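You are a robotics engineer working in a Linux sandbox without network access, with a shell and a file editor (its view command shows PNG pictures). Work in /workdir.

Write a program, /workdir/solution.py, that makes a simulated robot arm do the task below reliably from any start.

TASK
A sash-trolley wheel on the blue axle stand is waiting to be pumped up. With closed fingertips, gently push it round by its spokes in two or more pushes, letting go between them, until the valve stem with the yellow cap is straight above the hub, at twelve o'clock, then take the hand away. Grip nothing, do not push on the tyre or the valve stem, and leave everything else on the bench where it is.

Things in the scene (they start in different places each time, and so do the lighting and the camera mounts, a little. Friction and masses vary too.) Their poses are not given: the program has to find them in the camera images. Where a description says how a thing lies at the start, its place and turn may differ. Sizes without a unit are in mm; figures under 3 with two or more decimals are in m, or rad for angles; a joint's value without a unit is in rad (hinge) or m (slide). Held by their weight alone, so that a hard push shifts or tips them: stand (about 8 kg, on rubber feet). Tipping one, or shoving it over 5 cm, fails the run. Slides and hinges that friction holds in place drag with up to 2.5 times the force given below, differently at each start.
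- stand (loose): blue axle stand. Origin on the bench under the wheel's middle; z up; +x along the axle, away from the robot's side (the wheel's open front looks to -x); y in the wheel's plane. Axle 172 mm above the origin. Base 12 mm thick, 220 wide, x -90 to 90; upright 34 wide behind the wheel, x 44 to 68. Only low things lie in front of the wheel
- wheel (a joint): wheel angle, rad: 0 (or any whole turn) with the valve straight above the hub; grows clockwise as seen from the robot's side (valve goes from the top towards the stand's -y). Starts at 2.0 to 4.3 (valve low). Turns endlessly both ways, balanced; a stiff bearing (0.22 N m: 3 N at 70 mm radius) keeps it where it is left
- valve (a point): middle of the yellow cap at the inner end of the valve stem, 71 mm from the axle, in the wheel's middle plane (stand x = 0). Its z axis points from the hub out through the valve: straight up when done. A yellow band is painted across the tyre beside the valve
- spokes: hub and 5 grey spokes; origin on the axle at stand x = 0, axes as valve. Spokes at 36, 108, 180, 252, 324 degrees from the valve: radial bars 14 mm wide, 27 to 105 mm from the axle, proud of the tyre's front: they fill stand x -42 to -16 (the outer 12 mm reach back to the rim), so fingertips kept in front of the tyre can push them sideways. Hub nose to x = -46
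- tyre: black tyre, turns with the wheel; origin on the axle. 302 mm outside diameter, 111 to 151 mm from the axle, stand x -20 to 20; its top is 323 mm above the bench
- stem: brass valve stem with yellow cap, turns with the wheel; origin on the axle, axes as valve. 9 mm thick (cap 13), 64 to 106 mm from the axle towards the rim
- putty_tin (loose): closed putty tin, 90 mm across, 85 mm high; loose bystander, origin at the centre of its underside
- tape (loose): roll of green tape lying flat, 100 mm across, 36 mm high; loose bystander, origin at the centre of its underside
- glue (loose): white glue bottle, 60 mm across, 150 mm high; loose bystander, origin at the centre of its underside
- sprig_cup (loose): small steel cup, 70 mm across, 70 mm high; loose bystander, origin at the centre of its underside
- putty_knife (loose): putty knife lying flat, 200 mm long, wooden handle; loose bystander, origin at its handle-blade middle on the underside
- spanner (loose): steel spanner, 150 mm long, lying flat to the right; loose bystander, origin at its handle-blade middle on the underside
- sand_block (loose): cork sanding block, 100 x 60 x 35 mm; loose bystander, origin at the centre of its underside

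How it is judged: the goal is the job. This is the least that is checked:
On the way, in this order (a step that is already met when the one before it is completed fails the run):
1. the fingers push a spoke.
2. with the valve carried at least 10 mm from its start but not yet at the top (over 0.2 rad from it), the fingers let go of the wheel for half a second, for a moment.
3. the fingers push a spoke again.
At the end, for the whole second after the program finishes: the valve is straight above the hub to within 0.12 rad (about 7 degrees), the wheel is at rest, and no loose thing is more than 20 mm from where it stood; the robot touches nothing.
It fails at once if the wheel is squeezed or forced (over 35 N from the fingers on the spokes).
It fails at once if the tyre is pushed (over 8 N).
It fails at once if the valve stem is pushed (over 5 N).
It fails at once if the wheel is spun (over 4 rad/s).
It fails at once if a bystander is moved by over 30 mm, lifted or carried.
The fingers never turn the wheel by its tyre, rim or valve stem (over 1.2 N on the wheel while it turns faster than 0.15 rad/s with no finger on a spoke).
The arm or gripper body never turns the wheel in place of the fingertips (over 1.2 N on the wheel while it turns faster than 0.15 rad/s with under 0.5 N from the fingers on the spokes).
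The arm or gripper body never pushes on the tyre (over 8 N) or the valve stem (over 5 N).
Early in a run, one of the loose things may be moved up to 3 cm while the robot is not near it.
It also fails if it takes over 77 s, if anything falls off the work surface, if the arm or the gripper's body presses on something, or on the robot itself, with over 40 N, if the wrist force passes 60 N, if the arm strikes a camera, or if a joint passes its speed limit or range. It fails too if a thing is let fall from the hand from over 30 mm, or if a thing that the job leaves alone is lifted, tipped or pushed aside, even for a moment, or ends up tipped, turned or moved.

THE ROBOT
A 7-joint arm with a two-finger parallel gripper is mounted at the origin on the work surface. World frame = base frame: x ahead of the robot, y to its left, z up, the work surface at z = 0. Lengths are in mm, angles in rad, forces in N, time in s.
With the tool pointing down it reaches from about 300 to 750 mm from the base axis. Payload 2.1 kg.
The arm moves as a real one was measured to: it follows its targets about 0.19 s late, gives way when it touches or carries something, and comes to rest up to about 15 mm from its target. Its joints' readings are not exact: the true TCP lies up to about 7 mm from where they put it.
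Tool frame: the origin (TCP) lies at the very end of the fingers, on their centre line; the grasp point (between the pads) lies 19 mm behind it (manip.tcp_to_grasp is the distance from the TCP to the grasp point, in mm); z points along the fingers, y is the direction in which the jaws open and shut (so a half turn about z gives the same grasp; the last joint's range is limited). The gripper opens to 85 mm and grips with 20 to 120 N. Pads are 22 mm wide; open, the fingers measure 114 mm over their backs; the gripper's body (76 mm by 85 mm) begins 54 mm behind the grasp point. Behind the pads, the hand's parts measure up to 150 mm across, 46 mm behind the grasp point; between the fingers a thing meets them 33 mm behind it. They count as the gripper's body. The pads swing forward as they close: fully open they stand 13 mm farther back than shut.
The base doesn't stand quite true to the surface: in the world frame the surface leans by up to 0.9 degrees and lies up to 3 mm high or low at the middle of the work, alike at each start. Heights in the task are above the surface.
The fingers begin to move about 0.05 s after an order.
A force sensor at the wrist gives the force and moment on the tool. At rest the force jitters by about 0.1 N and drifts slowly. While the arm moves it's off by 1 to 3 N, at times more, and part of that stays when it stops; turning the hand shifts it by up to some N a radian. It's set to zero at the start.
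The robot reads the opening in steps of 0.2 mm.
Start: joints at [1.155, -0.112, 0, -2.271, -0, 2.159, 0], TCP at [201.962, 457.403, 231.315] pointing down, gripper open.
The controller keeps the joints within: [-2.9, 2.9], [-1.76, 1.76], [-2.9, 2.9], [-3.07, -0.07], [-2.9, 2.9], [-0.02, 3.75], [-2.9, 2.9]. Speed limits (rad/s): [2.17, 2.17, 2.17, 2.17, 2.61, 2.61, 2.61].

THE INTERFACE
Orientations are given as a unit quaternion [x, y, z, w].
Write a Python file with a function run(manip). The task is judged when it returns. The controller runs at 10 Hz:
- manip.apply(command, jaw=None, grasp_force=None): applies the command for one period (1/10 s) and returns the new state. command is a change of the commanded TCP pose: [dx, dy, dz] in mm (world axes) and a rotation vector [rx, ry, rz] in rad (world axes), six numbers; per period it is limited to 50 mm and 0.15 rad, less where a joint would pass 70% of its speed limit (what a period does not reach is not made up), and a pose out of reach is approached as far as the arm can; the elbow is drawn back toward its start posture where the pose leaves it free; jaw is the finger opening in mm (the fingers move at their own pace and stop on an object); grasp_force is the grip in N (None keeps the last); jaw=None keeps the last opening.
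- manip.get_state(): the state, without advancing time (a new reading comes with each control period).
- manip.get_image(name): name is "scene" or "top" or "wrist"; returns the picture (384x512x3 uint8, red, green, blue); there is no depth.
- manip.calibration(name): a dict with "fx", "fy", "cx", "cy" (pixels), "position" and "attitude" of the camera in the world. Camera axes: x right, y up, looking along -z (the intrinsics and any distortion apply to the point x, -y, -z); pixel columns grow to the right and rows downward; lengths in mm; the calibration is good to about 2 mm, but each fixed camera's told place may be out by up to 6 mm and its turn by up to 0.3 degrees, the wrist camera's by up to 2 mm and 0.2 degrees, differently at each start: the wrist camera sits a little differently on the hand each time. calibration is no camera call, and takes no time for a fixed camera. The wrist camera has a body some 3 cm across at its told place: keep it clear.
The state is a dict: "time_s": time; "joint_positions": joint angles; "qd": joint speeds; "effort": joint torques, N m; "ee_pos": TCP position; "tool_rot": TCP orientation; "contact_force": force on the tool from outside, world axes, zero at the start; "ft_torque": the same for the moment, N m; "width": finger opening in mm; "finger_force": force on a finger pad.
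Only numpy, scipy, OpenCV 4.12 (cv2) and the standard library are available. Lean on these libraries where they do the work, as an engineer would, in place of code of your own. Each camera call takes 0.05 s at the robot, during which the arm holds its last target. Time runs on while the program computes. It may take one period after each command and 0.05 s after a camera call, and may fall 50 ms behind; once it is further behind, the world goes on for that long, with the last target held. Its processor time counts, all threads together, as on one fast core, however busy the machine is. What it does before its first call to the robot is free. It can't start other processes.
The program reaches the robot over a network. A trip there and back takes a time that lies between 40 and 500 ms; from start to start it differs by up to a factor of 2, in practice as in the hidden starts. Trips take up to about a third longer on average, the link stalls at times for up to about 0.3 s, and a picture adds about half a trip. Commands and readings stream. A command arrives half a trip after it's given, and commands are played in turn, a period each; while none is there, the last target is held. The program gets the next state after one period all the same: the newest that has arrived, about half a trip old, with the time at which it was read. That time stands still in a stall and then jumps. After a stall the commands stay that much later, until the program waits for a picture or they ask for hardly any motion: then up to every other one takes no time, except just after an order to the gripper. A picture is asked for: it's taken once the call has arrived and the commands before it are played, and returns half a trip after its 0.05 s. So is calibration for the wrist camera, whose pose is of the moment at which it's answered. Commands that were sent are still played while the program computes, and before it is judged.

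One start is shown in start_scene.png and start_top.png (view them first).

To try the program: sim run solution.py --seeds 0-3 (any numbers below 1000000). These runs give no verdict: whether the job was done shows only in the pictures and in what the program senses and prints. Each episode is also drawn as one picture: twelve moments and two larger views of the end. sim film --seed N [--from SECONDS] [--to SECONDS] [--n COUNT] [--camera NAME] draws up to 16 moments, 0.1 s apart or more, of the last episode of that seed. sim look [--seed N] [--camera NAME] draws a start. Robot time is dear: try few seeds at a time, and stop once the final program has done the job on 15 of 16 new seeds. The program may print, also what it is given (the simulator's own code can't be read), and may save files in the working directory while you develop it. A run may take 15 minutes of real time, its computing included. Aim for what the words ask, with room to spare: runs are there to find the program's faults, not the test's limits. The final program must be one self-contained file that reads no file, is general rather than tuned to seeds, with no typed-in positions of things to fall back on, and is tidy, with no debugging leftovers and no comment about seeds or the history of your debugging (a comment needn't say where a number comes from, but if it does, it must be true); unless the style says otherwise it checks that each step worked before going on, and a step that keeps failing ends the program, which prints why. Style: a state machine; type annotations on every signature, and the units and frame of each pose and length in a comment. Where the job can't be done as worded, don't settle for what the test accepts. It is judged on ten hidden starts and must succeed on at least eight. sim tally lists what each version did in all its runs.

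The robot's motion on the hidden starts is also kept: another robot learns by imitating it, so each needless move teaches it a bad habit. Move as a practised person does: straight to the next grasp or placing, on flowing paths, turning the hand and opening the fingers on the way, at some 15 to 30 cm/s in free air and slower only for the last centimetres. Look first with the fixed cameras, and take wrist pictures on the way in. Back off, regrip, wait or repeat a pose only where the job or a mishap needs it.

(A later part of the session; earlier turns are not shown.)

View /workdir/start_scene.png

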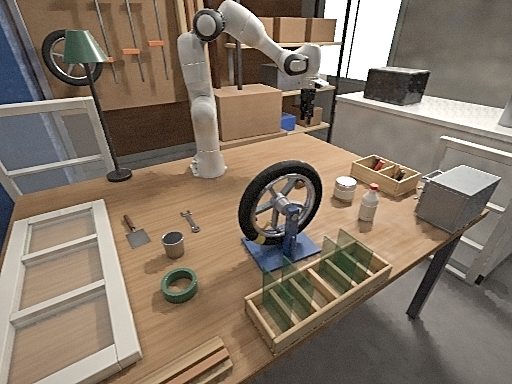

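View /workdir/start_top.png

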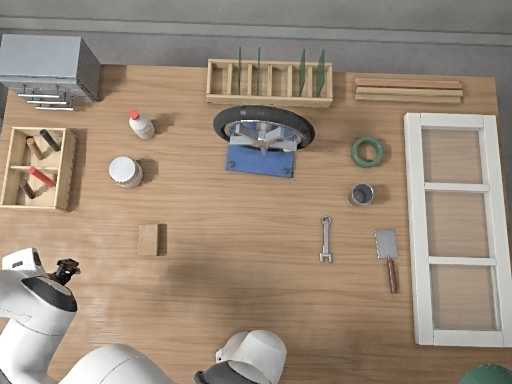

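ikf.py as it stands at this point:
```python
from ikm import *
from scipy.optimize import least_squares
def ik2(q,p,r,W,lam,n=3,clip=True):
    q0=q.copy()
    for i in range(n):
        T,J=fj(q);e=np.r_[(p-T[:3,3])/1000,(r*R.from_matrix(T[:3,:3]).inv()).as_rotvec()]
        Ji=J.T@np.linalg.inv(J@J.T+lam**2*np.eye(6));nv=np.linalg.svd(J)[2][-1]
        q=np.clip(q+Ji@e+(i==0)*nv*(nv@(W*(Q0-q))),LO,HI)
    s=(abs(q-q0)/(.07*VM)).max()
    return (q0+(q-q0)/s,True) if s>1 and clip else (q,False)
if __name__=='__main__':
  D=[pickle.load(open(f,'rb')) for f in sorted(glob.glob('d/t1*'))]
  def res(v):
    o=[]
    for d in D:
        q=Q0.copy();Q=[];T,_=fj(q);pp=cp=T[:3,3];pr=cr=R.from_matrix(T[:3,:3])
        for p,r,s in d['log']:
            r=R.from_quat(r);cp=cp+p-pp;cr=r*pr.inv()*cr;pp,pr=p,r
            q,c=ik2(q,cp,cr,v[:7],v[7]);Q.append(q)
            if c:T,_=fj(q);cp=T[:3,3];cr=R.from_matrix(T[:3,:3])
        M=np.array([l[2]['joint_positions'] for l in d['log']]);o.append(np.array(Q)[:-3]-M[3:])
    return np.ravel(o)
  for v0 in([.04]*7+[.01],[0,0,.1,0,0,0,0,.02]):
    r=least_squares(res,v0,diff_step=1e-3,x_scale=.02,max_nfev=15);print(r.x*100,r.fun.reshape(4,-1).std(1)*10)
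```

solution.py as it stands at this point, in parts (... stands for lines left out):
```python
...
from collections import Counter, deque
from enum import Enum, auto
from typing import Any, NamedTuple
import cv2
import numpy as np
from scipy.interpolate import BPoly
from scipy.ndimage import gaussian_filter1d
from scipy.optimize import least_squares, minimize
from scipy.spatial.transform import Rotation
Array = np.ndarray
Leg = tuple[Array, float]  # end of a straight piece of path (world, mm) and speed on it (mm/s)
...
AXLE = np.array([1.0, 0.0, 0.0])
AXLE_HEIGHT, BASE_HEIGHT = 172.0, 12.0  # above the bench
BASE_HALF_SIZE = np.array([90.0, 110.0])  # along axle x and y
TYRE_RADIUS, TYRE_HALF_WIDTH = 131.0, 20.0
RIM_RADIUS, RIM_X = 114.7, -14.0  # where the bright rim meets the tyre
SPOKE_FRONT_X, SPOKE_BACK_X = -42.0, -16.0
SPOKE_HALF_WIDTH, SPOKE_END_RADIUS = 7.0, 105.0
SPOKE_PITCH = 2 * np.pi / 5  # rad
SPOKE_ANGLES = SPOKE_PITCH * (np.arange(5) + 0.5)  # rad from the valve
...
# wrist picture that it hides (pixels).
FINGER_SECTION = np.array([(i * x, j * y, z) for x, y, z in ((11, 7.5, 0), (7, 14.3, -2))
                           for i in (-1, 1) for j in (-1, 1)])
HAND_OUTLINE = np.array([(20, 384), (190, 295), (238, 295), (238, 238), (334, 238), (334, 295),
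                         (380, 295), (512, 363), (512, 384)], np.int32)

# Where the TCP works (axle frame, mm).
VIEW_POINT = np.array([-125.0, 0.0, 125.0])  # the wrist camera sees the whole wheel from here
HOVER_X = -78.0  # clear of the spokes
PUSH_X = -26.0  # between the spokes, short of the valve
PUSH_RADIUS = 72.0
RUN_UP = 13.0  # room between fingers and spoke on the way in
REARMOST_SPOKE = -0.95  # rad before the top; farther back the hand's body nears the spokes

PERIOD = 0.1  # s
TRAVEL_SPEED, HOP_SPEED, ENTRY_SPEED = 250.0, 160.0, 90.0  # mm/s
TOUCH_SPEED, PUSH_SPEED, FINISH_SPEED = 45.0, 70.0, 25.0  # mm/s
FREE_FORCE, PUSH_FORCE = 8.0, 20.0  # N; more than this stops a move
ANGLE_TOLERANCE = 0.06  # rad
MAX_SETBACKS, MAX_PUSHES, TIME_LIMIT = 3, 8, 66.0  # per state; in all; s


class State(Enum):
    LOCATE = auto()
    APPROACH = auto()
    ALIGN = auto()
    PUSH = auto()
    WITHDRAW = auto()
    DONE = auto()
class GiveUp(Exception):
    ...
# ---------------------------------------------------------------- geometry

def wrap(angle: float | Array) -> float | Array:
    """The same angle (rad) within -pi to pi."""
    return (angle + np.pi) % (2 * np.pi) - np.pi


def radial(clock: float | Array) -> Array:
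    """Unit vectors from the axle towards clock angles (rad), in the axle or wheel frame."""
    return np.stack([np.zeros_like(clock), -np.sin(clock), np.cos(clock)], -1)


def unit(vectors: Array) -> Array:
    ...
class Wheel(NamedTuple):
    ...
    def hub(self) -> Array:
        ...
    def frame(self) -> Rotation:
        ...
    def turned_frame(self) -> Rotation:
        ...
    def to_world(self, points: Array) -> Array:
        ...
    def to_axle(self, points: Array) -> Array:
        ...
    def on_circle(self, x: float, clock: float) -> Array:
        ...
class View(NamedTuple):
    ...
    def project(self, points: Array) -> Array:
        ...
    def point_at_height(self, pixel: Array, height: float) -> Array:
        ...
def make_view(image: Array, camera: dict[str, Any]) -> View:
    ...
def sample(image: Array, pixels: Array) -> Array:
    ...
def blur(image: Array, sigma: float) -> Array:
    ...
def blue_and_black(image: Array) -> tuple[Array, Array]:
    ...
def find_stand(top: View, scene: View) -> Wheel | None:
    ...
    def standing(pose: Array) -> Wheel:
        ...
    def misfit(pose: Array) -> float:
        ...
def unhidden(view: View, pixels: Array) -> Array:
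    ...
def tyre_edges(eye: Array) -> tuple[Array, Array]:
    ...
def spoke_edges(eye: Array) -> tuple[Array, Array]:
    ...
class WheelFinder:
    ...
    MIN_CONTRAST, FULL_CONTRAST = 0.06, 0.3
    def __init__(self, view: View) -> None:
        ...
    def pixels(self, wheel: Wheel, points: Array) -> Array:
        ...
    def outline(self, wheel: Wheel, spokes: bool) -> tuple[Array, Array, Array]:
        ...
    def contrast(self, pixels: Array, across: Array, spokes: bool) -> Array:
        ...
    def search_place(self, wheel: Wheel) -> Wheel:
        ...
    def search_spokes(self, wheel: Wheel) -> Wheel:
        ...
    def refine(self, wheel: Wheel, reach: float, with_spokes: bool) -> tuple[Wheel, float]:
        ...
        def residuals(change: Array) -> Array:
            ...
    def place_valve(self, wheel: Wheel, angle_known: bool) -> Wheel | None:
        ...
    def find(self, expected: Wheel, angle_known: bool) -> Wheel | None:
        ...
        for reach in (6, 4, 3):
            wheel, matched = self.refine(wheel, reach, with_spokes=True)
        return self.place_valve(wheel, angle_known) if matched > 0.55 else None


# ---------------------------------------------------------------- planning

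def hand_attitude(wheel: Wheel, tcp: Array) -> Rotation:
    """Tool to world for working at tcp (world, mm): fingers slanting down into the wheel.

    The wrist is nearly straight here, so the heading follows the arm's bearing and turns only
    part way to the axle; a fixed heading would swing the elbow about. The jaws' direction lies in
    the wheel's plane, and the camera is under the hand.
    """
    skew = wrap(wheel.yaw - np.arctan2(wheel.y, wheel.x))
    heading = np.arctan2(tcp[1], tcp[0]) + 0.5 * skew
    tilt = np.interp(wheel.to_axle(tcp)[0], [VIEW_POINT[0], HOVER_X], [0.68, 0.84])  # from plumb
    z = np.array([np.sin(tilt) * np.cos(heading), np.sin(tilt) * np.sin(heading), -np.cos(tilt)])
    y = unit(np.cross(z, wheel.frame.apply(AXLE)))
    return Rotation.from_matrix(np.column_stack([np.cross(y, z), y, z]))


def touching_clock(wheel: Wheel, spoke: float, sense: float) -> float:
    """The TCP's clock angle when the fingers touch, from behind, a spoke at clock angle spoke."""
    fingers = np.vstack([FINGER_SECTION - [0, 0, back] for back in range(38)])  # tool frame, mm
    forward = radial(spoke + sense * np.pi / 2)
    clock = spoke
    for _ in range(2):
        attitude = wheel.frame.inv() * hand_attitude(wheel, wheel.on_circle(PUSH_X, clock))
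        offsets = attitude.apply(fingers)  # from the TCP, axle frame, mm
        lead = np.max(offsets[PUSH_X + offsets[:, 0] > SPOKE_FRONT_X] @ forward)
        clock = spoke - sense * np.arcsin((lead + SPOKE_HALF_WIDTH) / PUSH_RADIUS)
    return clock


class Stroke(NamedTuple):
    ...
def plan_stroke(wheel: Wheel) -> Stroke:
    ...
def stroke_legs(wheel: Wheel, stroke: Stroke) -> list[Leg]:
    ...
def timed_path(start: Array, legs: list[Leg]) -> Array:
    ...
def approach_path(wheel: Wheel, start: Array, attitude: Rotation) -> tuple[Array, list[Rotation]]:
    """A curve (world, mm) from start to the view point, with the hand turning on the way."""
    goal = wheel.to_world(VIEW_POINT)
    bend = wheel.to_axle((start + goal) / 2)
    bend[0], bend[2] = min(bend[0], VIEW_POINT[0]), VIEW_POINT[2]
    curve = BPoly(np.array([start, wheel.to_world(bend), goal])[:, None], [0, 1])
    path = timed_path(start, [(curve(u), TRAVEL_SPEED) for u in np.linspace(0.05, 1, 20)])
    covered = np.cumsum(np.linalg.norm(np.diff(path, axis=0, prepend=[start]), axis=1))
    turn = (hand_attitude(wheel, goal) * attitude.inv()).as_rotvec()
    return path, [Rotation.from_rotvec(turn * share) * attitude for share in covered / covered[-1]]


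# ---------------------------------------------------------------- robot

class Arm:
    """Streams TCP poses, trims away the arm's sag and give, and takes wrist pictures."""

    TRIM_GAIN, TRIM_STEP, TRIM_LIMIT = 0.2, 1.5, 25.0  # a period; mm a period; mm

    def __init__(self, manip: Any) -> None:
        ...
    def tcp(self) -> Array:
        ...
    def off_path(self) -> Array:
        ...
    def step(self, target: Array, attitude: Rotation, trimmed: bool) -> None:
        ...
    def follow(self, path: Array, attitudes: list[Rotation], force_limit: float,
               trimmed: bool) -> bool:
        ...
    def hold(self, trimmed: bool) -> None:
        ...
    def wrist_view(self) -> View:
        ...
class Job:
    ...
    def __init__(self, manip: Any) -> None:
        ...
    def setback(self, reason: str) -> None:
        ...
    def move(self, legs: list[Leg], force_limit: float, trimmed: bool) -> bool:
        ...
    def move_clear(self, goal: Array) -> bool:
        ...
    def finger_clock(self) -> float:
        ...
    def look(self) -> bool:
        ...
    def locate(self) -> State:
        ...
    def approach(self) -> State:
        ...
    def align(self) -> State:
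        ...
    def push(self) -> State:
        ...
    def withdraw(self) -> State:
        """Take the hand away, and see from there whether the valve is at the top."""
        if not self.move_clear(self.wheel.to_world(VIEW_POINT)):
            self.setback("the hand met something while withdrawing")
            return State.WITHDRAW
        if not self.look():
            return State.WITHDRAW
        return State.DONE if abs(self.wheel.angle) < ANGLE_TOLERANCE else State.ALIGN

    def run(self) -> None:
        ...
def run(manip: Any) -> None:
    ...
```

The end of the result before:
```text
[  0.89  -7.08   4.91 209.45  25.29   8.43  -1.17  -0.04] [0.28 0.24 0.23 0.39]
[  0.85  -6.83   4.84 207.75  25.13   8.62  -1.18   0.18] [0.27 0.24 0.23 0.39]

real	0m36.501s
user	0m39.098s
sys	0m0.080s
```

```bash
cd /workdir; sed -i 's/^PUSH_X = -26.0/PUSH_X = -28.0/' solution.py; cat > plan2.py <<'E'
import os;os.environ['OMP_NUM_THREADS']='1';os.environ['OPENBLAS_NUM_THREADS']='1'
import solution as S,itertools,sys
from solution import *
from ikf import *
from multiprocessing import Pool
g=lambda a,n:np.linspace(-a,a,n)
body=np.array([(x,y,z) for x in g(38,9) for y in g(42.5,9) for z in(-73,-90) if np.hypot(x,y)<47]+[(x,y,z) for x in g(13.5,3) for z,h in((-43,30),(-65,52),(-90,75)) for y in g(h,9)]+[(19.5,y,-47) for y in(-12,12)])
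def clr(w,p,r):
    P=w.turned_frame.apply(r.apply(body)+p-w.hub,inverse=True);rr=np.hypot(P[:,1],P[:,2])
    d=[np.hypot(rr-131,P[:,0])-20,np.hypot(np.maximum(rr-27,0),np.maximum(-46-P[:,0],0))]
    for a in SPOKE_ANGLES:d.append(np.linalg.norm(np.maximum(abs(np.c_[P[:,0]+29,P@radial(a)-66,P@radial(a+np.pi/2)])-[13,39,7],0),axis=1))
    return np.min(d)
WS=[np.array([.89,-7,4.9,209,25,8.4,-1.2])/100,np.full(7,.04)]
def ev(par):
    kap,dt,zs,sk2=par
    def ha(wheel,tcp):
        skew=wrap(wheel.yaw-np.arctan2(wheel.y,wheel.x));h=np.arctan2(tcp[1],tcp[0])+kap*skew
        t=np.interp(np.hypot(*tcp[:2]),[430,520,660],[.6,.83+dt/2,.92+dt])+zs*(tcp[2]-240)+sk2*skew**2
        z=np.array([np.sin(t)*np.cos(h),np.sin(t)*np.sin(h),-np.cos(t)]);y=unit(np.cross(z,wheel.frame.apply(AXLE)))
        return Rotation.from_matrix(np.column_stack([np.cross(y,z),y,z]))
    S.hand_attitude=ha;rng=np.random.default_rng(0);O=[]
    for i in range(48):
        rd,b,sk,ang=rng.uniform([550,-.15,-.65,2],[690,.25,.65,4.3])
        w=Wheel(rd*np.cos(b),rd*np.sin(b),172,b+sk,0,wrap(ang));T,_=fj(Q0)
        P,A=approach_path(w,T[:3,3],R.from_matrix(T[:3,:3]));n0=len(P);P=list(P);C=[];pre=[]
        while abs(w.angle)>.01:
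            s=plan_stroke(w);P+=list(timed_path(P[-1],pre+[(w.on_circle(HOVER_X,s.entry),HOP_SPEED)]))
            for p in timed_path(P[-1],stroke_legs(w,s)):
                P.append(p);_,y,z=w.to_axle(p);C.append(clr(w._replace(angle=w.angle+s.turn*np.clip((np.arctan2(-y,z)-s.touch)/(s.end-s.touch),0,1)),p,ha(w,p)))
            w=w._replace(angle=w.angle+s.turn);pre=[(w.on_circle(HOVER_X,s.end),HOP_SPEED)]
        P+=list(timed_path(P[-1],pre+[(w.to_world(VIEW_POINT),HOP_SPEED)]))
        A+=[ha(w,p) for p in P[n0:]];Q=[Q0]
        for p,r in zip(P,A):Q.append(ik2(Q[-1],p,r,WS[i%3==2],.002,2,False)[0])
        Q=np.array(Q);dq=abs(np.diff(Q,axis=0));v=(dq*10/VM).max(1)
        O.append([rd,sk,ang,v[:n0].max(),v[n0:].max(),dq[:,2].sum(),-Q[:,3].min(),Q[:,5].max(),min(C)])
    return np.array(O)
if __name__=='__main__':
    G=eval(sys.argv[1])
    for p,O in zip(G,Pool(4).map(ev,G)):
        print(p,'clip',(O[:,3:5]>.7).sum(0),'mean',O[:,3:6].mean(0),'max',O[:,3:8].max(0),'clr',np.percentile(O[:,8],[0,15,50]))
        if len(G)==1:print(O[O[:,1].argsort()])
E
time python3 plan2.py "list(itertools.product((0,.25,.5,.75),(0,.05),(0,.0014),(0,)))"
```

```text
(0, 0, 0, 0) clip [ 0 29] mean [0.34 0.78 2.08] max [0.62 2.97 3.71 3.01 3.75] clr [0.   0.28 6.31]
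(0, 0, 0.0014, 0) clip [12  7] mean [0.65 0.54 1.9 ] max [2.49 1.42 3.39 3.   3.57] clr [0.   0.   4.88]
(0, 0.05, 0, 0) clip [ 6 28] mean [0.43 0.74 2.08] max [1.78 2.08 3.46 3.02 3.75] clr [0.   1.6  7.14]
(0, 0.05, 0.0014, 0) clip [15  8] mean [0.75 0.55 1.96] max [3.18 1.34 3.35 3.   3.67] clr [0.   0.35 5.73]
(0.25, 0, 0, 0) clip [ 0 27] mean [0.36 0.94 2.66] max [0.65 5.38 6.88 3.02 3.75] clr [2.18 4.64 6.88]
(0.25, 0, 0.0014, 0) clip [2 9] mean [0.45 0.59 2.27] max [0.84 3.13 6.76 3.   3.61] clr [0.   2.55 5.17]
(0.25, 0.05, 0, 0) clip [ 1 26] mean [0.38 1.15 2.53] max [ 0.71 16.17  6.84  3.02  3.75] clr [3.33 5.96 8.26]
(0.25, 0.05, 0.0014, 0) clip [4 9] mean [0.49 0.63 2.18] max [1.21 5.48 6.74 3.07 3.7 ] clr [1.48 4.09 6.88]
(0.5, 0, 0, 0) clip [ 1 38] mean [0.4  0.96 3.84] max [0.8  2.95 6.24 3.01 3.75] clr [5.29 6.75 8.31]
(0.5, 0, 0.0014, 0) clip [10 22] mean [0.48 0.79 3.59] max [0.92 3.84 6.22 3.   3.74] clr [2.84 4.27 6.87]
(0.5, 0.05, 0, 0) clip [ 7 37] mean [0.43 1.05 3.61] max [0.9  3.63 6.07 3.02 3.75] clr [6.04 8.18 9.91]
(0.5, 0.05, 0.0014, 0) clip [11 23] mean [0.5  0.79 3.3 ] max [0.93 1.99 6.08 3.   3.75] clr [4.04 5.71 8.51]
(0.75, 0, 0, 0) clip [ 5 28] mean [0.42 0.76 3.68] max [0.77 1.36 5.44 3.01 3.74] clr [4.85 7.87 9.26]
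(0.75, 0, 0.0014, 0) clip [ 9 10] mean [0.51 0.6  3.57] max [1.03 0.94 5.29 2.99 3.58] clr [2.64 5.48 7.59]
(0.75, 0.05, 0, 0) clip [ 6 28] mean [0.45 0.77 3.61] max [0.89 1.49 5.54 3.01 3.75] clr [ 5.69  9.18 10.84]
(0.75, 0.05, 0.0014, 0) clip [11 12] mean [0.53 0.61 3.44] max [1.07 1.24 4.95 2.99 3.72] clr [3.88 7.34 9.36]

real	0m17.176s
user	1m3.486s
sys	0m0.159s
```

```bash
cd /workdir; sed -i 's/kap,dt,zs,sk2=par/kap,dt,zs,sk2,dead=par/; s/+kap\*skew/+kap*(skew-np.clip(skew,-dead,dead))/; s/,min(C)\])/,min(C),v[n0:].argmax(),len(v)-n0,*Q[n0+v[n0:].argmax()]])/' plan2.py; python3 plan2.py "[(k,dt,zs,s,d) for k,d in((.25,0),(.6,.3),(1,.35),(1,0)) for dt in(.03,.08) for zs in(.001,.0018) for s in(0,.1)]";  python3 plan2.py "[(.25,.05,.0014,0,0)]"
```

```text
(0.25, 0.03, 0.001, 0, 0) clip [ 2 10] mean [0.44 0.69 2.28] max [0.82 5.44 6.79 2.99 3.69] clr [1.41 4.1  6.62]
(0.25, 0.03, 0.001, 0.1, 0) clip [2 8] mean [0.46 0.61 2.18] max [0.99 2.23 6.54 3.01 3.74] clr [2.17 5.05 7.3 ]
(0.25, 0.03, 0.0018, 0, 0) clip [6 6] mean [0.51 0.55 2.15] max [1.23 3.83 6.78 3.02 3.65] clr [0.   3.01 5.7 ]
(0.25, 0.03, 0.0018, 0.1, 0) clip [9 6] mean [0.56 0.51 2.07] max [1.42 1.85 6.62 3.03 3.71] clr [1.04 3.99 6.38]
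(0.25, 0.08, 0.001, 0, 0) clip [ 4 11] mean [0.48 0.61 2.18] max [1.19 2.95 6.56 2.99 3.75] clr [2.29 5.49 8.21]
(0.25, 0.08, 0.001, 0.1, 0) clip [ 6 11] mean [0.52 0.63 2.12] max [1.19 2.78 5.86 3.02 3.75] clr [3.26 6.38 8.92]
(0.25, 0.08, 0.0018, 0, 0) clip [10  6] mean [0.58 0.5  2.08] max [1.62 1.67 6.65 3.01 3.74] clr [1.54 4.68 7.45]
(0.25, 0.08, 0.0018, 0.1, 0) clip [12  4] mean [0.62 0.56 2.  ] max [1.53 5.93 6.46 3.03 3.75] clr [2.25 5.47 8.08]
(0.6, 0.03, 0.001, 0, 0.3) clip [ 4 12] mean [0.46 0.58 2.24] max [1.3  1.85 6.52 2.98 3.75] clr [2.38 4.38 6.33]
(0.6, 0.03, 0.001, 0.1, 0.3) clip [ 6 10] mean [0.49 0.53 2.08] max [1.48 0.96 6.19 3.   3.75] clr [2.86 5.07 7.24]
(0.6, 0.03, 0.0018, 0, 0.3) clip [10  4] mean [0.54 0.46 2.07] max [1.67 0.89 6.51 3.01 3.68] clr [0.16 3.22 5.19]
(0.6, 0.03, 0.0018, 0.1, 0.3) clip [11  3] mean [0.58 0.44 1.98] max [1.92 0.92 6.27 3.03 3.73] clr [1.07 3.92 6.08]
(0.6, 0.08, 0.001, 0, 0.3) clip [ 7 14] mean [0.51 0.55 2.12] max [1.74 1.   6.23 2.99 3.75] clr [3.22 5.79 7.98]
(0.6, 0.08, 0.001, 0.1, 0.3) clip [ 9 10] mean [0.53 0.52 2.03] max [1.68 1.03 5.46 3.01 3.75] clr [3.99 6.4  9.02]
(0.6, 0.08, 0.0018, 0, 0.3) clip [13  4] mean [0.61 0.45 2.01] max [2.33 0.91 6.3  3.01 3.74] clr [2.07 4.44 7.01]
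(0.6, 0.08, 0.0018, 0.1, 0.3) clip [15  4] mean [0.64 0.45 1.96] max [2.13 1.01 5.78 3.03 3.75] clr [2.46 5.37 7.72]
(1, 0.03, 0.001, 0, 0.35) clip [ 6 11] mean [0.46 0.62 2.49] max [1.22 2.24 5.7  2.98 3.72] clr [2.1  4.64 6.87]
(1, 0.03, 0.001, 0.1, 0.35) clip [ 8 10] mean [0.49 0.59 2.33] max [1.34 1.94 5.48 3.   3.75] clr [2.63 5.63 7.51]
(1, 0.03, 0.0018, 0, 0.35) clip [11  6] mean [0.55 0.73 2.44] max [1.57 9.14 5.66 3.01 3.75] clr [0.43 3.3  5.7 ]
(1, 0.03, 0.0018, 0.1, 0.35) clip [12  3] mean [0.58 0.47 2.16] max [1.77 1.01 5.48 3.03 3.75] clr [1.04 3.94 6.7 ]
(1, 0.08, 0.001, 0, 0.35) clip [ 8 14] mean [0.51 0.63 2.36] max [1.59 2.96 5.68 2.99 3.75] clr [3.41 6.12 8.61]
(1, 0.08, 0.001, 0.1, 0.35) clip [10 12] mean [0.54 0.61 2.19] max [1.66 3.04 4.33 3.07 3.75] clr [3.93 6.89 9.18]
(1, 0.08, 0.0018, 0, 0.35) clip [14  4] mean [0.61 0.48 2.21] max [2.08 0.94 5.65 3.01 3.75] clr [1.85 4.89 7.53]
(1, 0.08, 0.0018, 0.1, 0.35) clip [14  3] mean [0.62 0.45 2.02] max [2.18 0.94 4.39 3.04 3.75] clr [2.39 5.73 8.22]
(1, 0.03, 0.001, 0, 0) clip [6 9] mean [0.49 0.59 3.18] max [1.15 1.36 4.56 2.98 3.7 ] clr [4.15 7.52 9.44]
(1, 0.03, 0.001, 0.1, 0) clip [7 9] mean [0.5  0.61 3.22] max [1.17 1.81 4.53 2.98 3.7 ] clr [ 4.6   7.88 10.32]
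(1, 0.03, 0.0018, 0, 0) clip [9 6] mean [0.53 0.52 3.18] max [1.22 1.03 4.45 3.01 3.63] clr [1.79 5.93 8.36]
(1, 0.03, 0.0018, 0.1, 0) clip [9 6] mean [0.55 0.52 3.16] max [1.21 1.03 4.42 3.01 3.64] clr [2.03 6.89 9.15]
(1, 0.08, 0.001, 0, 0) clip [8 9] mean [0.51 0.61 3.18] max [1.2  1.79 4.54 2.98 3.75] clr [ 5.07  8.92 11.15]
(1, 0.08, 0.001, 0.1, 0) clip [8 9] mean [0.53 0.6  3.13] max [1.21 1.8  4.55 2.99 3.75] clr [ 5.76  9.05 12.04]
(1, 0.08, 0.0018, 0, 0) clip [9 8] mean [0.55 0.54 3.13] max [1.2  1.23 4.35 3.01 3.71] clr [ 2.99  7.51 10.24]
(1, 0.08, 0.0018, 0.1, 0) clip [10  7] mean [0.57 0.53 3.1 ] max [1.21 1.22 4.35 3.02 3.72] clr [ 3.22  8.23 10.81]
(0.25, 0.05, 0.0014, 0, 0) clip [4 9] mean [0.49 0.63 2.18] max [1.21 5.48 6.74 3.07 3.7 ] clr [1.48 4.09 6.88]
[[608.15  -0.64   2.84   0.62   0.67   6.26   2.93   3.6    4.91 111.   117.    -0.8   -0.38   1.05  -2.79  -0.41   3.54   1.52]
 [639.17  -0.6    2.04   0.69   0.71   4.27   2.94   3.62   7.88  79.    85.    -1.28  -0.37   1.28  -2.72  -0.4    3.58   1.49]
 [606.91  -0.59   3.89   0.59   1.38   5.26   2.94   3.64   2.16   8.    94.    -0.87  -0.2    1.32  -2.77   0.11   3.56   1.02]
 [606.64  -0.53   3.33   0.54   0.75   6.74   2.98   3.61   4.16  79.   121.    -1.23  -0.19   1.35  -2.78   0.05   3.57   0.95]
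 [670.5   -0.47   3.54   0.72   5.48   5.67   3.07   3.68   4.62   6.    98.    -1.26  -0.01   1.5   -2.67   0.49   3.62   0.45]
 [628.6   -0.4    3.21   0.51   0.33   2.38   2.95   3.64   6.85 116.   122.     0.7   -0.16  -0.36  -2.78   0.72   3.6   -0.01]
 [591.82  -0.39   4.17   0.39   0.74   3.03   2.96   3.64   5.51   5.    88.    -0.27  -0.39   0.45  -2.92  -0.36   3.44   1.07]
 [604.83  -0.35   3.43   0.42   1.43   2.64   2.96   3.62   6.9  115.   118.     0.37  -0.38   0.23  -2.78   1.32   3.39  -0.5 ]
 [613.05  -0.35   2.12   0.45   0.93   2.12   2.95   3.62   8.87  83.    86.     0.47  -0.36   0.09  -2.82   1.06   3.46  -0.23]
 [658.6   -0.3    3.99   0.55   0.35   1.95   2.93   3.65   8.66  83.    89.     0.59  -0.08  -0.45  -2.73   0.47   3.61   0.05]
 [561.01  -0.29   3.62   0.33   1.56   3.2    2.99   3.61   3.73  91.    98.     0.16  -0.35   0.24  -2.84   1.11   3.35  -0.49]
 [663.36  -0.28   2.95   0.68   0.42   2.14   2.9    3.66  11.53   4.   118.    -0.54  -0.23   0.63  -2.8   -0.11   3.55   0.62]
 [670.85  -0.26   2.97   0.69   0.45   2.14   2.89   3.66  11.62   5.   118.    -0.63  -0.15   0.74  -2.76   0.02   3.57   0.45]
 [672.71  -0.21   2.35   0.7    0.53   2.07   2.94   3.65  10.97   7.    90.    -0.92  -0.09   0.79  -2.76   0.05   3.59   0.25]
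 [673.38  -0.2    4.29   0.68   0.47   2.08   2.89   3.66  10.85   5.    84.    -0.54  -0.11   0.7   -2.74   0.04   3.59   0.44]
 [650.05  -0.14   4.09   0.66   0.45   2.09   2.96   3.65  10.09   6.    87.    -0.67  -0.16   0.65  -2.8   -0.15   3.57   0.5 ]
 [587.26  -0.07   4.14   0.31   0.78   2.2    2.97   3.6    8.17  81.    87.     0.33  -0.33  -0.11  -2.9    0.63   3.45  -0.45]
 [603.31  -0.01   4.25   0.31   0.65   1.62   2.97   3.6    9.26   5.    85.    -0.16  -0.39   0.07  -2.91  -0.6    3.4    0.58]
 [611.65  -0.     2.98   0.35   0.62   1.27   2.97   3.61   9.79   4.   118.    -0.04  -0.38   0.1   -2.91  -0.5    3.44   0.38]
 [568.91   0.03   2.71   0.31   0.55   2.17   2.99   3.6    5.64  88.    96.     0.49  -0.28  -0.22  -2.91   0.3    3.5   -0.25]
 [656.08   0.04   3.81   0.57   0.37   1.6    2.91   3.64  10.44  87.    93.     0.54  -0.1   -0.51  -2.76   0.1    3.59  -0.23]
 [567.44   0.11   3.27   0.31   0.65   3.03   2.99   3.58   8.12 111.   119.     0.26  -0.31  -0.27  -2.92   0.33   3.47  -0.54]
 [630.01   0.12   2.78   0.46   0.5    1.39   2.96   3.63   7.37   3.    97.    -0.32  -0.38   0.05  -2.89  -0.67   3.46   0.29]
 [663.86   0.14   3.68   0.57   0.28   1.01   2.87   3.64  10.09  89.    94.     0.23  -0.14  -0.11  -2.78  -0.14   3.57  -0.19]
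 [555.67   0.15   2.07   0.31   0.59   2.88   2.97   3.58   6.7   37.    86.     0.03  -0.31   0.    -2.91  -0.54   3.43   0.31]
 [601.12   0.17   4.13   0.33   0.6    2.23   2.98   3.6    8.95  81.    87.     0.26  -0.31  -0.37  -2.91   0.28   3.51  -0.61]
 [553.96   0.22   3.49   0.32   0.49   2.25   3.     3.55   4.05  91.    99.     0.11  -0.36  -0.24  -2.94   0.22   3.41  -0.61]
 [645.98   0.24   2.89   0.53   0.27   1.18   2.91   3.64   9.62   3.   118.    -0.19  -0.27   0.05  -2.83  -0.57   3.53  -0.  ]
 [608.05   0.27   4.14   0.35   0.39   1.02   2.95   3.61   8.77  82.    87.     0.15  -0.31  -0.19  -2.91  -0.28   3.49  -0.32]
 [670.04   0.3    2.4    0.75   0.27   1.37   2.93   3.65   8.66   3.    90.    -0.54  -0.18   0.14  -2.77  -0.55   3.58  -0.12]
 [650.69   0.34   3.18   0.79   0.29   1.33   2.96   3.65  10.62 117.   122.    -0.18  -0.14  -0.18  -2.77  -0.39   3.57  -0.32]
 [561.76   0.37   2.55   0.31   0.6    2.18   2.96   3.61   3.39   7.    95.     0.06  -0.32  -0.27  -2.9   -0.72   3.38  -0.15]
 [617.2    0.39   4.12   0.4    0.34   1.14   2.96   3.63   8.94  83.    87.    -0.06  -0.31  -0.26  -2.88  -0.46   3.49  -0.38]
 [626.11   0.41   2.01   0.43   0.29   1.06   2.92   3.66   6.71   4.    86.     0.08  -0.26  -0.18  -2.84  -0.59   3.53  -0.3 ]
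 [680.07   0.44   2.15   1.21   0.3    1.7    2.9    3.7    6.97  83.    88.     0.25  -0.05  -0.57  -2.69  -0.45   3.6   -0.36]
 [627.37   0.45   2.33   0.49   0.27   1.22   2.92   3.68   5.32   4.    90.    -0.08  -0.23  -0.17  -2.82  -0.63   3.54  -0.33]
 [682.13   0.47   2.14   0.67   0.24   1.55   2.89   3.65   6.49   4.    88.    -0.35  -0.04  -0.05  -2.66  -0.56   3.62  -0.39]
 [594.23   0.49   3.87   0.36   0.41   1.4    2.97   3.62   5.76  87.    91.    -0.04  -0.38  -0.38  -2.9   -0.6    3.41  -0.42]
 [586.24   0.5    2.52   0.34   0.63   1.86   2.97   3.64   2.59   4.    95.    -0.08  -0.38  -0.4   -2.87  -0.87   3.38  -0.22]
 [570.83   0.51   3.89   0.33   0.43   1.     2.96   3.59   4.94  86.    91.     0.32  -0.42  -0.42  -2.92  -0.57   3.34  -0.45]
 [643.5    0.55   3.72   0.5    0.32   0.96   2.87   3.68   5.88  89.    94.     0.49  -0.12  -0.56  -2.73  -0.54   3.58  -0.52]
 [566.09   0.56   4.23   0.33   0.44   1.17   2.98   3.6    5.83  80.    85.     0.24  -0.43  -0.46  -2.91  -0.63   3.33  -0.47]
 [618.02   0.56   2.82   0.44   0.29   1.57   2.93   3.65   1.48   4.   101.     0.16  -0.26  -0.34  -2.83  -0.7    3.52  -0.44]
 [636.83   0.58   3.06   0.44   0.29   1.56   2.9    3.66   4.08   4.   124.     0.26  -0.16  -0.36  -2.75  -0.67   3.57  -0.47]
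 [664.54   0.6    2.85   0.41   0.25   1.69   2.86   3.67   4.51   3.   119.     0.07  -0.12  -0.31  -2.69  -0.7    3.6   -0.44]
 [598.2    0.61   3.29   0.4    0.37   1.59   2.98   3.66   5.81 115.   119.    -0.01  -0.3   -0.38  -2.84  -0.77   3.5   -0.43]
 [552.06   0.63   4.2    0.35   0.39   1.6    2.99   3.58   3.89  80.    85.     0.35  -0.49  -0.47  -2.95  -0.38   3.27  -0.77]
 [636.15   0.65   4.26   0.45   0.26   1.     2.94   3.67   7.81  80.    85.    -0.2   -0.08  -0.17  -2.69  -0.76   3.61  -0.43]]
```

```bash
cd /workdir; python3 - <<'E'
s=open('solution.py').read()
a=s.index('def hand_attitude');b=s.index('def touching_clock')
s=s[:a]+'''def hand_attitude(wheel: Wheel, tcp: Array, facing: float = FACING) -> Rotation:
    """Tool to world for working at tcp (world, mm): fingers slanting down into the wheel.

    A straight wrist is near a singularity that swings the elbow about. So the fingers are raised
    as far as elbow and wrist comfortably allow, and their heading follows the arm's bearing, turned
    towards the axle by the share facing. The jaws' direction lies in the wheel's plane, and the
    camera is under the hand.
    """
    heading = bearing(tcp) + facing * wrap(wheel.yaw - bearing(wheel.hub))
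    tilt = np.interp(np.hypot(*tcp[:2]), *TILT_BY_REACH) + TILT_BY_HEIGHT * (tcp[2] - TILT_HEIGHT)
    z = np.array([np.sin(tilt) * np.cos(heading), np.sin(tilt) * np.sin(heading), -np.cos(tilt)])
    y = unit(np.cross(z, wheel.frame.apply(AXLE)))
    return Rotation.from_matrix(np.column_stack([np.cross(y, z), y, z]))


'''+s[b:]
s=s.replace('''def radial(''','''def bearing(point: Array) -> float:
    """Direction (rad) of a point (world, mm) from the robot's base axis."""
    return float(np.arctan2(point[1], point[0]))


def radial(''',1)
s=s.replace('''PERIOD = 0.1''','''# How the hand is held. Tilt is the fingers' angle from straight down.
FACING = 0.4
TILT_HEIGHT = 240.0  # world z of the TCP at which TILT_BY_REACH holds, mm
TILT_BY_REACH = (430.0, 520.0, 660.0), (0.6, 0.86, 0.97)  # mm from the base axis; rad
TILT_BY_HEIGHT = 0.0014  # rad/mm

PERIOD = 0.1''',1)
a=s.index('    turn = (hand_attitude(wheel, goal)');b=s.index('# ---------------------------------------------------------------- robot')
s=s[:a]+'''
    def plumb(tcp: Array) -> Rotation:
        """Pointing down, square to the arm, at tcp (world, mm)."""
        return Rotation.from_euler("ZX", [bearing(tcp), np.pi])

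    # Blending tilt and roll relative to the arm keeps the forearm from twisting.
    first = (plumb(start).inv() * attitude).as_euler("YXZ")
    final = (plumb(goal).inv() * hand_attitude(wheel, goal, facing=0.0)).as_euler("YXZ")
    return path, [plumb(tcp) * Rotation.from_euler("YXZ", first + share * (final - first))
                  for tcp, share in zip(path, covered / covered[-1])]


'''+s[b:]
open('solution.py','w').write(s)
E
cat > plan3.py <<'E'
from plan2 import *
class Fake:
    def __init__(s,W):
        s.W=W;s.Q=[Q0];T,_=fj(Q0);s.p=T[:3,3];s.r=R.from_matrix(T[:3,:3]);s.H=[(s.p,s.r)]*4;s.ph=[];s.C=[]
    def calibration(s,n):return dict(position=s.p,attitude=[0,0,0,1])
    def get_state(s):return dict(time_s=len(s.Q)*.1,ee_pos=s.H[-4][0],tool_rot=s.H[-4][1].as_quat(),contact_force=np.zeros(3))
    def apply(s,c,**k):
        s.p=s.p+c[:3];s.r=R.from_rotvec(c[3:])*s.r;s.H.append((s.p,s.r));s.Q.append(ik2(s.Q[-1],s.p,s.r,s.W,.002,2,False)[0]);s.ph.append(s.st.value)
        if s.st==State.PUSH:
            w=s.j.wheel;k=s.j.engaged;_,y,z=w.to_axle(s.p)
            if abs(w.angle)>.01:s.C.append(clr(w._replace(angle=w.angle+k.turn*np.clip((np.arctan2(-y,z)-k.touch)/(k.end-k.touch),0,1)),s.p,s.r))
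        return s.get_state()
def ev(par):
    f,t0,t1,t2,zs,S.HOP_SPEED=par;S.hand_attitude.__defaults__=(f,);S.TILT_BY_REACH=(430,520,660),(t0,t1,t2);S.TILT_BY_HEIGHT=zs
    rng=np.random.default_rng(0);O=[]
    for i in range(48):
        rd,b,sk,ang=rng.uniform([550,-.15,-.65,2],[690,.25,.65,4.3])
        m=Fake(WS[i%3==2]);j=m.j=Job(m);j.wheel=Wheel(rd*np.cos(b),rd*np.sin(b),172,b+sk,0,wrap(ang))
        j.look=lambda:[j.arm.hold(False) for _ in range(3)];m.st=State.APPROACH
        while m.st!=State.DONE:m.st=getattr(j,m.st.name.lower())()
        Q=np.array(m.Q);dq=abs(np.diff(Q,axis=0));v=(dq*10/VM).max(1);ph=np.array(m.ph)
        O.append([rd,sk,ang,*[v[ph==k].max() for k in(2,3,4,5)],dq[:,2].sum(),-Q[:,3].min(),Q[:,5].max(),min(m.C)])
    return np.array(O)
if __name__=='__main__':
    G=eval(sys.argv[1])
    for p,O in zip(G,Pool(4).map(ev,G)):
        print(p,'clip',(O[:,3:7]>.7).sum(0),'mean',O[:,3:8].mean(0),'max',O[:,3:10].max(0),'clr',np.percentile(O[:,10],[0,15,50]))
        if len(G)==1:print(O[O[:,1].argsort()])
E
python3 plan3.py "[(f,t0,t1,t2,.0015,140) for f in(0,.2,.35,.5) for t0,t1 in((.6,.86),(.68,.88)) for t2 in(.93,.97)]"
```

```text
(0, 0.6, 0.86, 0.93, 0.0015, 140) clip [11  2  0  1] mean [0.52 0.3  0.17 0.32 1.68] max [1.02 0.78 0.51 0.71 2.9  3.   3.58] clr [0.   0.   5.28]
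(0, 0.6, 0.86, 0.97, 0.0015, 140) clip [11  2  0  1] mean [0.52 0.3  0.17 0.33 1.69] max [1.01 0.78 0.51 0.71 2.98 3.   3.65] clr [0.   0.3  5.73]
(0, 0.68, 0.88, 0.93, 0.0015, 140) clip [13  0  0  0] mean [0.55 0.28 0.15 0.3  1.63] max [1.01 0.63 0.39 0.55 2.67 3.06 3.62] clr [0.  0.  5.7]
(0, 0.68, 0.88, 0.97, 0.0015, 140) clip [13  0  0  0] mean [0.55 0.28 0.15 0.3  1.64] max [0.99 0.63 0.39 0.55 2.73 3.06 3.65] clr [0.   0.49 6.47]
(0.2, 0.6, 0.86, 0.93, 0.0015, 140) clip [11  0  0  3] mean [0.52 0.29 0.15 0.35 1.72] max [1.02 0.63 0.42 1.1  2.83 3.   3.61] clr [0.   2.37 5.7 ]
(0.2, 0.6, 0.86, 0.97, 0.0015, 140) clip [11  0  0  2] mean [0.52 0.29 0.15 0.35 1.7 ] max [1.01 0.63 0.42 1.11 2.88 3.   3.68] clr [0.18 3.39 6.43]
(0.2, 0.68, 0.88, 0.93, 0.0015, 140) clip [13  0  0  1] mean [0.55 0.27 0.14 0.31 1.67] max [1.01 0.51 0.29 0.78 2.6  3.06 3.62] clr [0.   2.61 6.29]
(0.2, 0.68, 0.88, 0.97, 0.0015, 140) clip [13  0  0  1] mean [0.55 0.27 0.14 0.31 1.65] max [0.99 0.51 0.29 0.78 2.65 3.06 3.68] clr [0.06 3.6  6.75]
(0.35, 0.6, 0.86, 0.93, 0.0015, 140) clip [11  1  0  7] mean [0.52 0.35 0.18 0.63 2.21] max [ 1.02  0.72  0.52 10.19  6.07  3.    3.75] clr [1.38 4.1  6.59]
(0.35, 0.6, 0.86, 0.97, 0.0015, 140) clip [11  1  1  7] mean [0.52 0.34 0.18 0.62 2.14] max [1.01 0.73 0.7  9.61 6.4  3.   3.75] clr [2.76 5.13 7.59]
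(0.35, 0.68, 0.88, 0.93, 0.0015, 140) clip [13  0  0  3] mean [0.55 0.32 0.16 0.39 1.97] max [1.01 0.66 0.53 2.29 5.5  3.06 3.74] clr [1.51 4.62 7.16]
(0.35, 0.68, 0.88, 0.97, 0.0015, 140) clip [13  0  0  3] mean [0.55 0.31 0.15 0.4  1.86] max [0.99 0.65 0.32 2.71 2.77 3.06 3.75] clr [2.95 5.48 7.9 ]
(0.5, 0.6, 0.86, 0.93, 0.0015, 140) clip [11  5  0  3] mean [0.52 0.47 0.21 0.48 2.59] max [1.02 2.31 0.49 2.85 4.9  3.   3.75] clr [3.25 5.18 7.56]
(0.5, 0.6, 0.86, 0.97, 0.0015, 140) clip [11  5  0  5] mean [0.52 0.44 0.2  0.5  2.5 ] max [1.01 1.22 0.49 2.94 4.96 3.   3.75] clr [3.96 5.76 8.52]
(0.5, 0.68, 0.88, 0.93, 0.0015, 140) clip [13  5  0  2] mean [0.55 0.4  0.19 0.42 2.38] max [1.01 0.94 0.61 2.87 4.85 3.06 3.75] clr [3.39 6.02 7.96]
(0.5, 0.68, 0.88, 0.97, 0.0015, 140) clip [13  5  1  4] mean [0.55 0.39 0.18 0.45 2.31] max [0.99 0.92 0.75 2.88 5.04 3.06 3.75] clr [4.74 6.44 8.96]
```

```bash
cd /workdir; python3 - <<'E'
s=open('solution.py').read()
s=s.replace("FACING = 0.4","FACING = 0.35  # share of the way from the arm's bearing to the axle's").replace("(0.6, 0.86, 0.97)","(0.67, 0.88, 0.97)").replace("= 0.0014","= 0.0015").replace("250.0, 160.0, 90.0","250.0, 150.0, 90.0")
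s=s.replace("self.move_clear(self.wheel.to_world(VIEW_POINT))","self.move_clear(self.wheel.to_world(REST_POINT))")
s=s.replace("HOVER_X = ","REST_POINT = np.array([-120.0, 0.0, 90.0])\nHOVER_X = ",1)
open('solution.py','w').write(s)
E
cp solution.py s0.py
for v in 's/XXXX//' 's/first + share \*/first + np.sin(share * np.pi \/ 2) */' 's/-125.0, 0.0, 125.0/-130.0, 0.0, 100.0/' 's/-125.0, 0.0, 125.0/-125.0, 0.0, 105.0/;s/first + share \*/first + np.sin(share * np.pi \/ 2) */;s/-120.0, 0.0, 90.0/-115.0, 0.0, 70.0/'; do sed "$v" s0.py > solution.py;  python3 plan3.py "[(f,.67,.88,.97,.0015,150) for f in(.3,.35)]"; done; cp s0.py solution.py
```

```text
(0.3, 0.67, 0.88, 0.97, 0.0015, 150) clip [13  0  0  1] mean [0.54 0.31 0.14 0.34 1.72] max [0.99 0.59 0.32 1.51 2.78 3.06 3.7 ] clr [2.22 5.04 7.53]
(0.35, 0.67, 0.88, 0.97, 0.0015, 150) clip [13  1  0  2] mean [0.54 0.33 0.15 0.57 1.85] max [ 0.99  0.71  0.33 12.1   4.99  3.07  3.75] clr [2.95 5.48 7.9 ]
(0.3, 0.67, 0.88, 0.97, 0.0015, 150) clip [0 0 0 2] mean [0.44 0.3  0.14 0.34 1.51] max [0.61 0.52 0.32 1.53 2.6  3.07 3.7 ] clr [2.22 5.04 7.53]
(0.35, 0.67, 0.88, 0.97, 0.0015, 150) clip [0 0 0 2] mean [0.44 0.32 0.14 0.6  1.64] max [ 0.61  0.65  0.34 13.62  4.72  3.07  3.72] clr [2.95 5.48 7.9 ]
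(0.3, 0.67, 0.88, 0.97, 0.0015, 150) clip [14  0  0  1] mean [0.55 0.33 0.14 0.34 1.73] max [1.04 0.63 0.32 1.5  2.81 3.07 3.7 ] clr [2.22 5.04 7.53]
(0.35, 0.67, 0.88, 0.97, 0.0015, 150) clip [14  0  0  2] mean [0.55 0.35 0.15 0.55 1.87] max [ 1.04  0.7   0.33 11.24  5.81  3.07  3.75] clr [2.95 5.48 7.9 ]
(0.3, 0.67, 0.88, 0.97, 0.0015, 150) clip [0 0 0 1] mean [0.45 0.3  0.14 0.29 1.47] max [0.63 0.53 0.32 1.62 2.49 3.07 3.7 ] clr [2.22 5.04 7.53]
(0.35, 0.67, 0.88, 0.97, 0.0015, 150) clip [0 0 0 1] mean [0.45 0.32 0.14 0.33 1.57] max [0.63 0.66 0.34 3.3  3.36 3.07 3.71] clr [2.95 5.48 7.9 ]
```

```bash
cd /workdir; sed 's/-125.0, 0.0, 125.0/-125.0, 0.0, 110.0/;s/first + share \*/first + share */;s/zip(path, covered \/ covered\[-1\])/zip(path, np.sin(covered \/ covered[-1] * np.pi \/ 2))/;s/-120.0, 0.0, 90.0/-125.0, 0.0, 85.0/;s/^FACING = 0.35/FACING = 0.3/;s/(0.67, 0.88/(0.63, 0.88/' s0.py > solution.py
cat > tail.py <<'E'


import pickle as _p
_ref=WheelFinder.refine;_find=WheelFinder.find;_step=Arm.step;_L=dict(log=[],views=[])
def _r(s,*a,**k):
    r=_ref(s,*a,**k);s.m=r[1];return r
def _f(s,e,k):
    r=_find(s,e,k);a=_L['j'].arm;_L['views'].append((tuple(s.view),tuple(e),k,r and tuple(r)))
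    print('t%.1f m%.2f'%(a.state['time_s'],s.m),np.array(r),'d',r and np.array(r)-e,'err',e.frame.inv().apply(a.tcp-_L.get('tg',0)));return r
def _s(s,*a,**k):
    _step(s,*a,**k);j=_L['j'];_L['tg']=s.target;_L['log'].append((s.state,s.target,s.trim,tuple(j.wheel),j.engaged and tuple(j.engaged),s.attitude.as_quat()))
WheelFinder.refine=_r;WheelFinder.find=_f;Arm.step=_s
def run(manip):
    np.set_printoptions(precision=2,suppress=True,linewidth=200)
    j=_L['j']=Job(manip);j.run();del _L['j']
    E=np.array([np.r_[Wheel(*l[3]).to_axle(l[0]['ee_pos']),np.linalg.norm(l[0]['contact_force'])] for l in _L['log'] if l[4]]);E=E[E[:,3]>2.5];r=np.hypot(E[:,1],E[:,2])
    Q=np.array([l[0]['joint_positions'] for l in _L['log']])
    print('skew %.2f depth'%(j.wheel.yaw-bearing(j.wheel.hub)),np.percentile(E[:,0],[0,50,100]),'r',np.percentile(r,[0,50,100]),'F',np.percentile(E[:,3],[50,100]),'q3 travel %.1f q4 %.2f q6 %.2f'%(abs(np.diff(Q[:,2])).sum(),Q[:,3].min(),Q[:,5].max()))
    _L['end']=[(manip.get_image(n),manip.calibration(n)) for n in('top','scene')]
    n='d/r_%d_%d.pkl'%(j.wheel.x,j.wheel.y);print(n);_p.dump(_L,open(n,'wb'))
E
cat > lg.py <<'E'
import sys,pickle
from solution import *
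np.set_printoptions(precision=1,suppress=True,linewidth=200)
for s,t,tr,w,e,a in pickle.load(open(sys.argv[1],'rb'))['log'][24:]:
    w=Wheel(*w);c=lambda p:np.array([(q:=w.to_axle(p))[0],np.hypot(*q[1:]),np.degrees(np.arctan2(-q[1],q[2]))])
    print('%.2f'%s['time_s'],'P' if e else ' ',c(t),c(s['ee_pos']),'trim',w.frame.inv().apply(tr),'F',w.frame.inv().apply(s['contact_force']),'rot %.1f'%np.degrees((Rotation.from_quat(a).inv()*Rotation.from_quat(s['tool_rot'])).magnitude()))
E
cat solution.py tail.py > dev.py; sim run dev.py --seeds 3-5
```

```text
seed 3: ran (19.49 s, 0.26 s of it while the program computed)
  peaks (forces smoothed over 0.04 s; joint_speed as a share of its limit): {'wrist_N': 9.99, 'joint_speed': 0.71}
  printed:
    t3.8 m0.93 [638.66 -10.66 174.53   0.38   0.     2.47] d [21.96 -5.73  2.53 -0.03  0.    2.47] err [-8.48 21.3  -3.45]
    t5.6 m0.94 [638.24 -10.   174.94   0.39   0.     2.46] d [-0.42  0.65  0.41  0.   -0.   -0.01] err [-7.09 26.05 -2.59]
    t10.4 m0.96 [639.68  -9.63 173.53   0.39   0.01   1.52] d [ 1.44  0.38 -1.41  0.01  0.    0.29] err [ 0.35  4.41 14.  ]
    Trying again: the wheel is not where it was expected.
    t11.3 m0.93 [639.03 -10.85 173.37   0.4    0.01   1.51] d [-0.65 -1.22 -0.17  0.    0.   -0.  ] err [ 0.4   5.09 14.97]
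    t17.7 m0.96 [637.78  -9.56 173.48   0.39   0.     0.04] d [-1.25  1.28  0.11 -0.01 -0.    0.04] err [ 1.14 13.2   1.18]
    Done: valve +0.043 rad from the top after 2 pushes.
    skew 0.40 depth [-29.69 -27.14 -17.72] r [59.63 70.57 75.67] F [ 5.57 10.18] q3 travel 2.4 q4 -3.05 q6 3.62
    d/r_637_-9.pkl
seed 4: ran (60.13 s, 0.76 s of it while the program computed)
  peaks (forces smoothed over 0.04 s; joint_speed as a share of its limit): {'wrist_N': 6.87, 'joint_speed': 0.36}
  printed:
    t3.6 m0.89 [660.   -36.44 173.79  -0.62  -0.     2.61] d [27.18 -4.35  1.79  0.01 -0.    2.61] err [-5.75 -1.65 -5.33]
    t5.7 m0.89 [659.12 -36.74 175.61  -0.62  -0.     2.6 ] d [-0.88 -0.29  1.82 -0.01 -0.   -0.01] err [-5.06 -0.4  -3.66]
    t10.5 m0.92 [661.23 -38.19 173.91  -0.61   0.     1.54] d [ 2.11 -1.45 -1.7   0.01  0.    0.24] err [ 6.84  0.98 11.94]
    Trying again: the wheel is not where it was expected.
    t11.4 m0.88 [659.6  -38.42 170.65  -0.62   0.     1.52] d [-1.63 -0.23 -3.26 -0.    0.   -0.01] err [ 3.61 -1.58 17.61]
    t17.4 m0.94 [660.8  -38.13 174.22  -0.62   0.    -0.08] d [ 1.19  0.29  3.57 -0.    0.   -0.08] err [ 0.72 24.53 -2.58]
    t18.7 m0.93 [661.16 -37.75 174.66  -0.61   0.    -0.07] d [ 0.36  0.38  0.44  0.01 -0.    0.01] err [-8.9  14.94 -0.85]
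    t24.0 m0.95 [660.25 -38.11 174.7   -0.62   0.    -0.07] d [-0.91 -0.37  0.04 -0.    0.   -0.07] err [ 0.72 -0.27 -5.87]
    t25.2 m0.95 [660.76 -37.07 174.71  -0.62  -0.    -0.07] d [ 0.51  1.04  0.01 -0.   -0.   -0.01] err [-9.83 -8.23 -4.94]
    t30.6 m0.93 [660.58 -38.22 174.51  -0.61   0.    -0.07] d [-0.18 -1.15 -0.21  0.    0.01 -0.07] err [ 5.11  4.57 -0.95]
    t31.8 m0.95 [660.98 -37.24 174.7   -0.62  -0.    -0.07] d [ 0.4   0.99  0.19 -0.   -0.01 -0.01] err [-5.63 -3.46 -0.21]
    t37.5 m0.93 [660.67 -37.98 174.78  -0.62   0.    -0.07] d [-0.31 -0.74  0.08  0.    0.   -0.07] err [-1.81 -0.89  2.42]
    t38.8 m0.93 [660.87 -37.11 174.72  -0.62  -0.    -0.07] d [ 0.2   0.87 -0.06 -0.   -0.01 -0.01] err [-13.07  -8.15   2.98]
    t44.1 m0.94 [660.51 -38.15 174.54  -0.61   0.    -0.07] d [-0.36 -1.04 -0.18  0.    0.01 -0.07] err [2.3  4.4  0.32]
    t45.3 m0.96 [660.93 -37.26 174.75  -0.62  -0.    -0.07] d [ 0.42  0.89  0.21 -0.   -0.   -0.01] err [-8.32 -3.83  1.05]
    t50.6 m0.94 [660.61 -38.48 174.79  -0.62   0.    -0.07] d [-0.32 -1.22  0.04  0.    0.   -0.07] err [-1.81  0.12  3.82]
    t51.8 m0.93 [660.83 -37.18 174.62  -0.62  -0.    -0.08] d [ 0.23  1.31 -0.17 -0.   -0.01 -0.01] err [-12.57  -7.97   4.09]
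    t57.1 m0.92 [660.53 -37.36 174.62  -0.61   0.01  -0.07] d [-0.31 -0.18 -0.    0.    0.01 -0.07] err [1.86 4.87 0.07]
    t58.3 m0.94 [660.86 -37.33 174.75  -0.62  -0.    -0.07] d [ 0.34  0.03  0.13 -0.   -0.01 -0.  ] err [-8.66 -4.16  1.12]
    Stopped in PUSH: the valve is -0.07 rad off after 8 pushes.
    skew -0.56 depth [-90.08 -26.87 -23.95] r [58.83 71.71 78.35] F [2.73 6.61] q3 travel 2.7 q4 -3.06 q6 3.66
    d/r_660_-37.pkl
seed 5: ran (21.03 s, 0.27 s of it while the program computed)
  peaks (forces smoothed over 0.04 s; joint_speed as a share of its limit): {'wrist_N': 5.56, 'joint_speed': 0.66}
  printed:
    t3.9 m0.91 [574.39 -61.7  172.07  -0.     0.     2.46] d [ 3.   -0.57  0.07 -0.01  0.    2.46] err [-9.79 12.44 -4.72]
    t5.7 m0.92 [547.52 -50.92 169.44   0.     0.01   2.46] d [-26.87  10.78  -2.63   0.     0.01  -0.01] err [-8.37 12.84 -4.54]
    Trying again: the wheel is not where it was expected.
    t6.9 m0.95 [546.63 -48.82 172.08   0.    -0.     2.46] d [-0.88  2.1   2.64  0.   -0.01 -0.  ] err [-2.05  7.91 -1.92]
    t11.9 m0.94 [550.21 -49.13 169.21   0.     0.01   1.47] d [ 3.58 -0.3  -2.87  0.    0.01  0.24] err [-2.21  3.94  9.31]
    Trying again: the wheel is not where it was expected.
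    t12.8 m0.77 [548.57 -50.3  166.53   0.     0.01   1.45] d [-1.64 -1.18 -2.68 -0.   -0.   -0.02] err [-4.79  2.27 10.73]
    t19.3 m0.94 [547.77 -49.38 171.89  -0.01  -0.    -0.04] d [-0.8   0.92  5.36 -0.01 -0.01 -0.04] err [ 3.29 19.64 -1.09]
    Done: valve -0.038 rad from the top after 2 pushes.
    skew 0.08 depth [-30.13 -27.46 -24.98] r [66.09 72.11 74.25] F [4.99 8.32] q3 travel 3.3 q4 -3.04 q6 3.12
    d/r_547_-49.pkl
seed 3 drawn, picture: /workdir/pics/film_13_3.png
seed 4 drawn, picture: /workdir/pics/film_13_4.png
seed 5 drawn, picture: /workdir/pics/film_13_5.png
3 run
```

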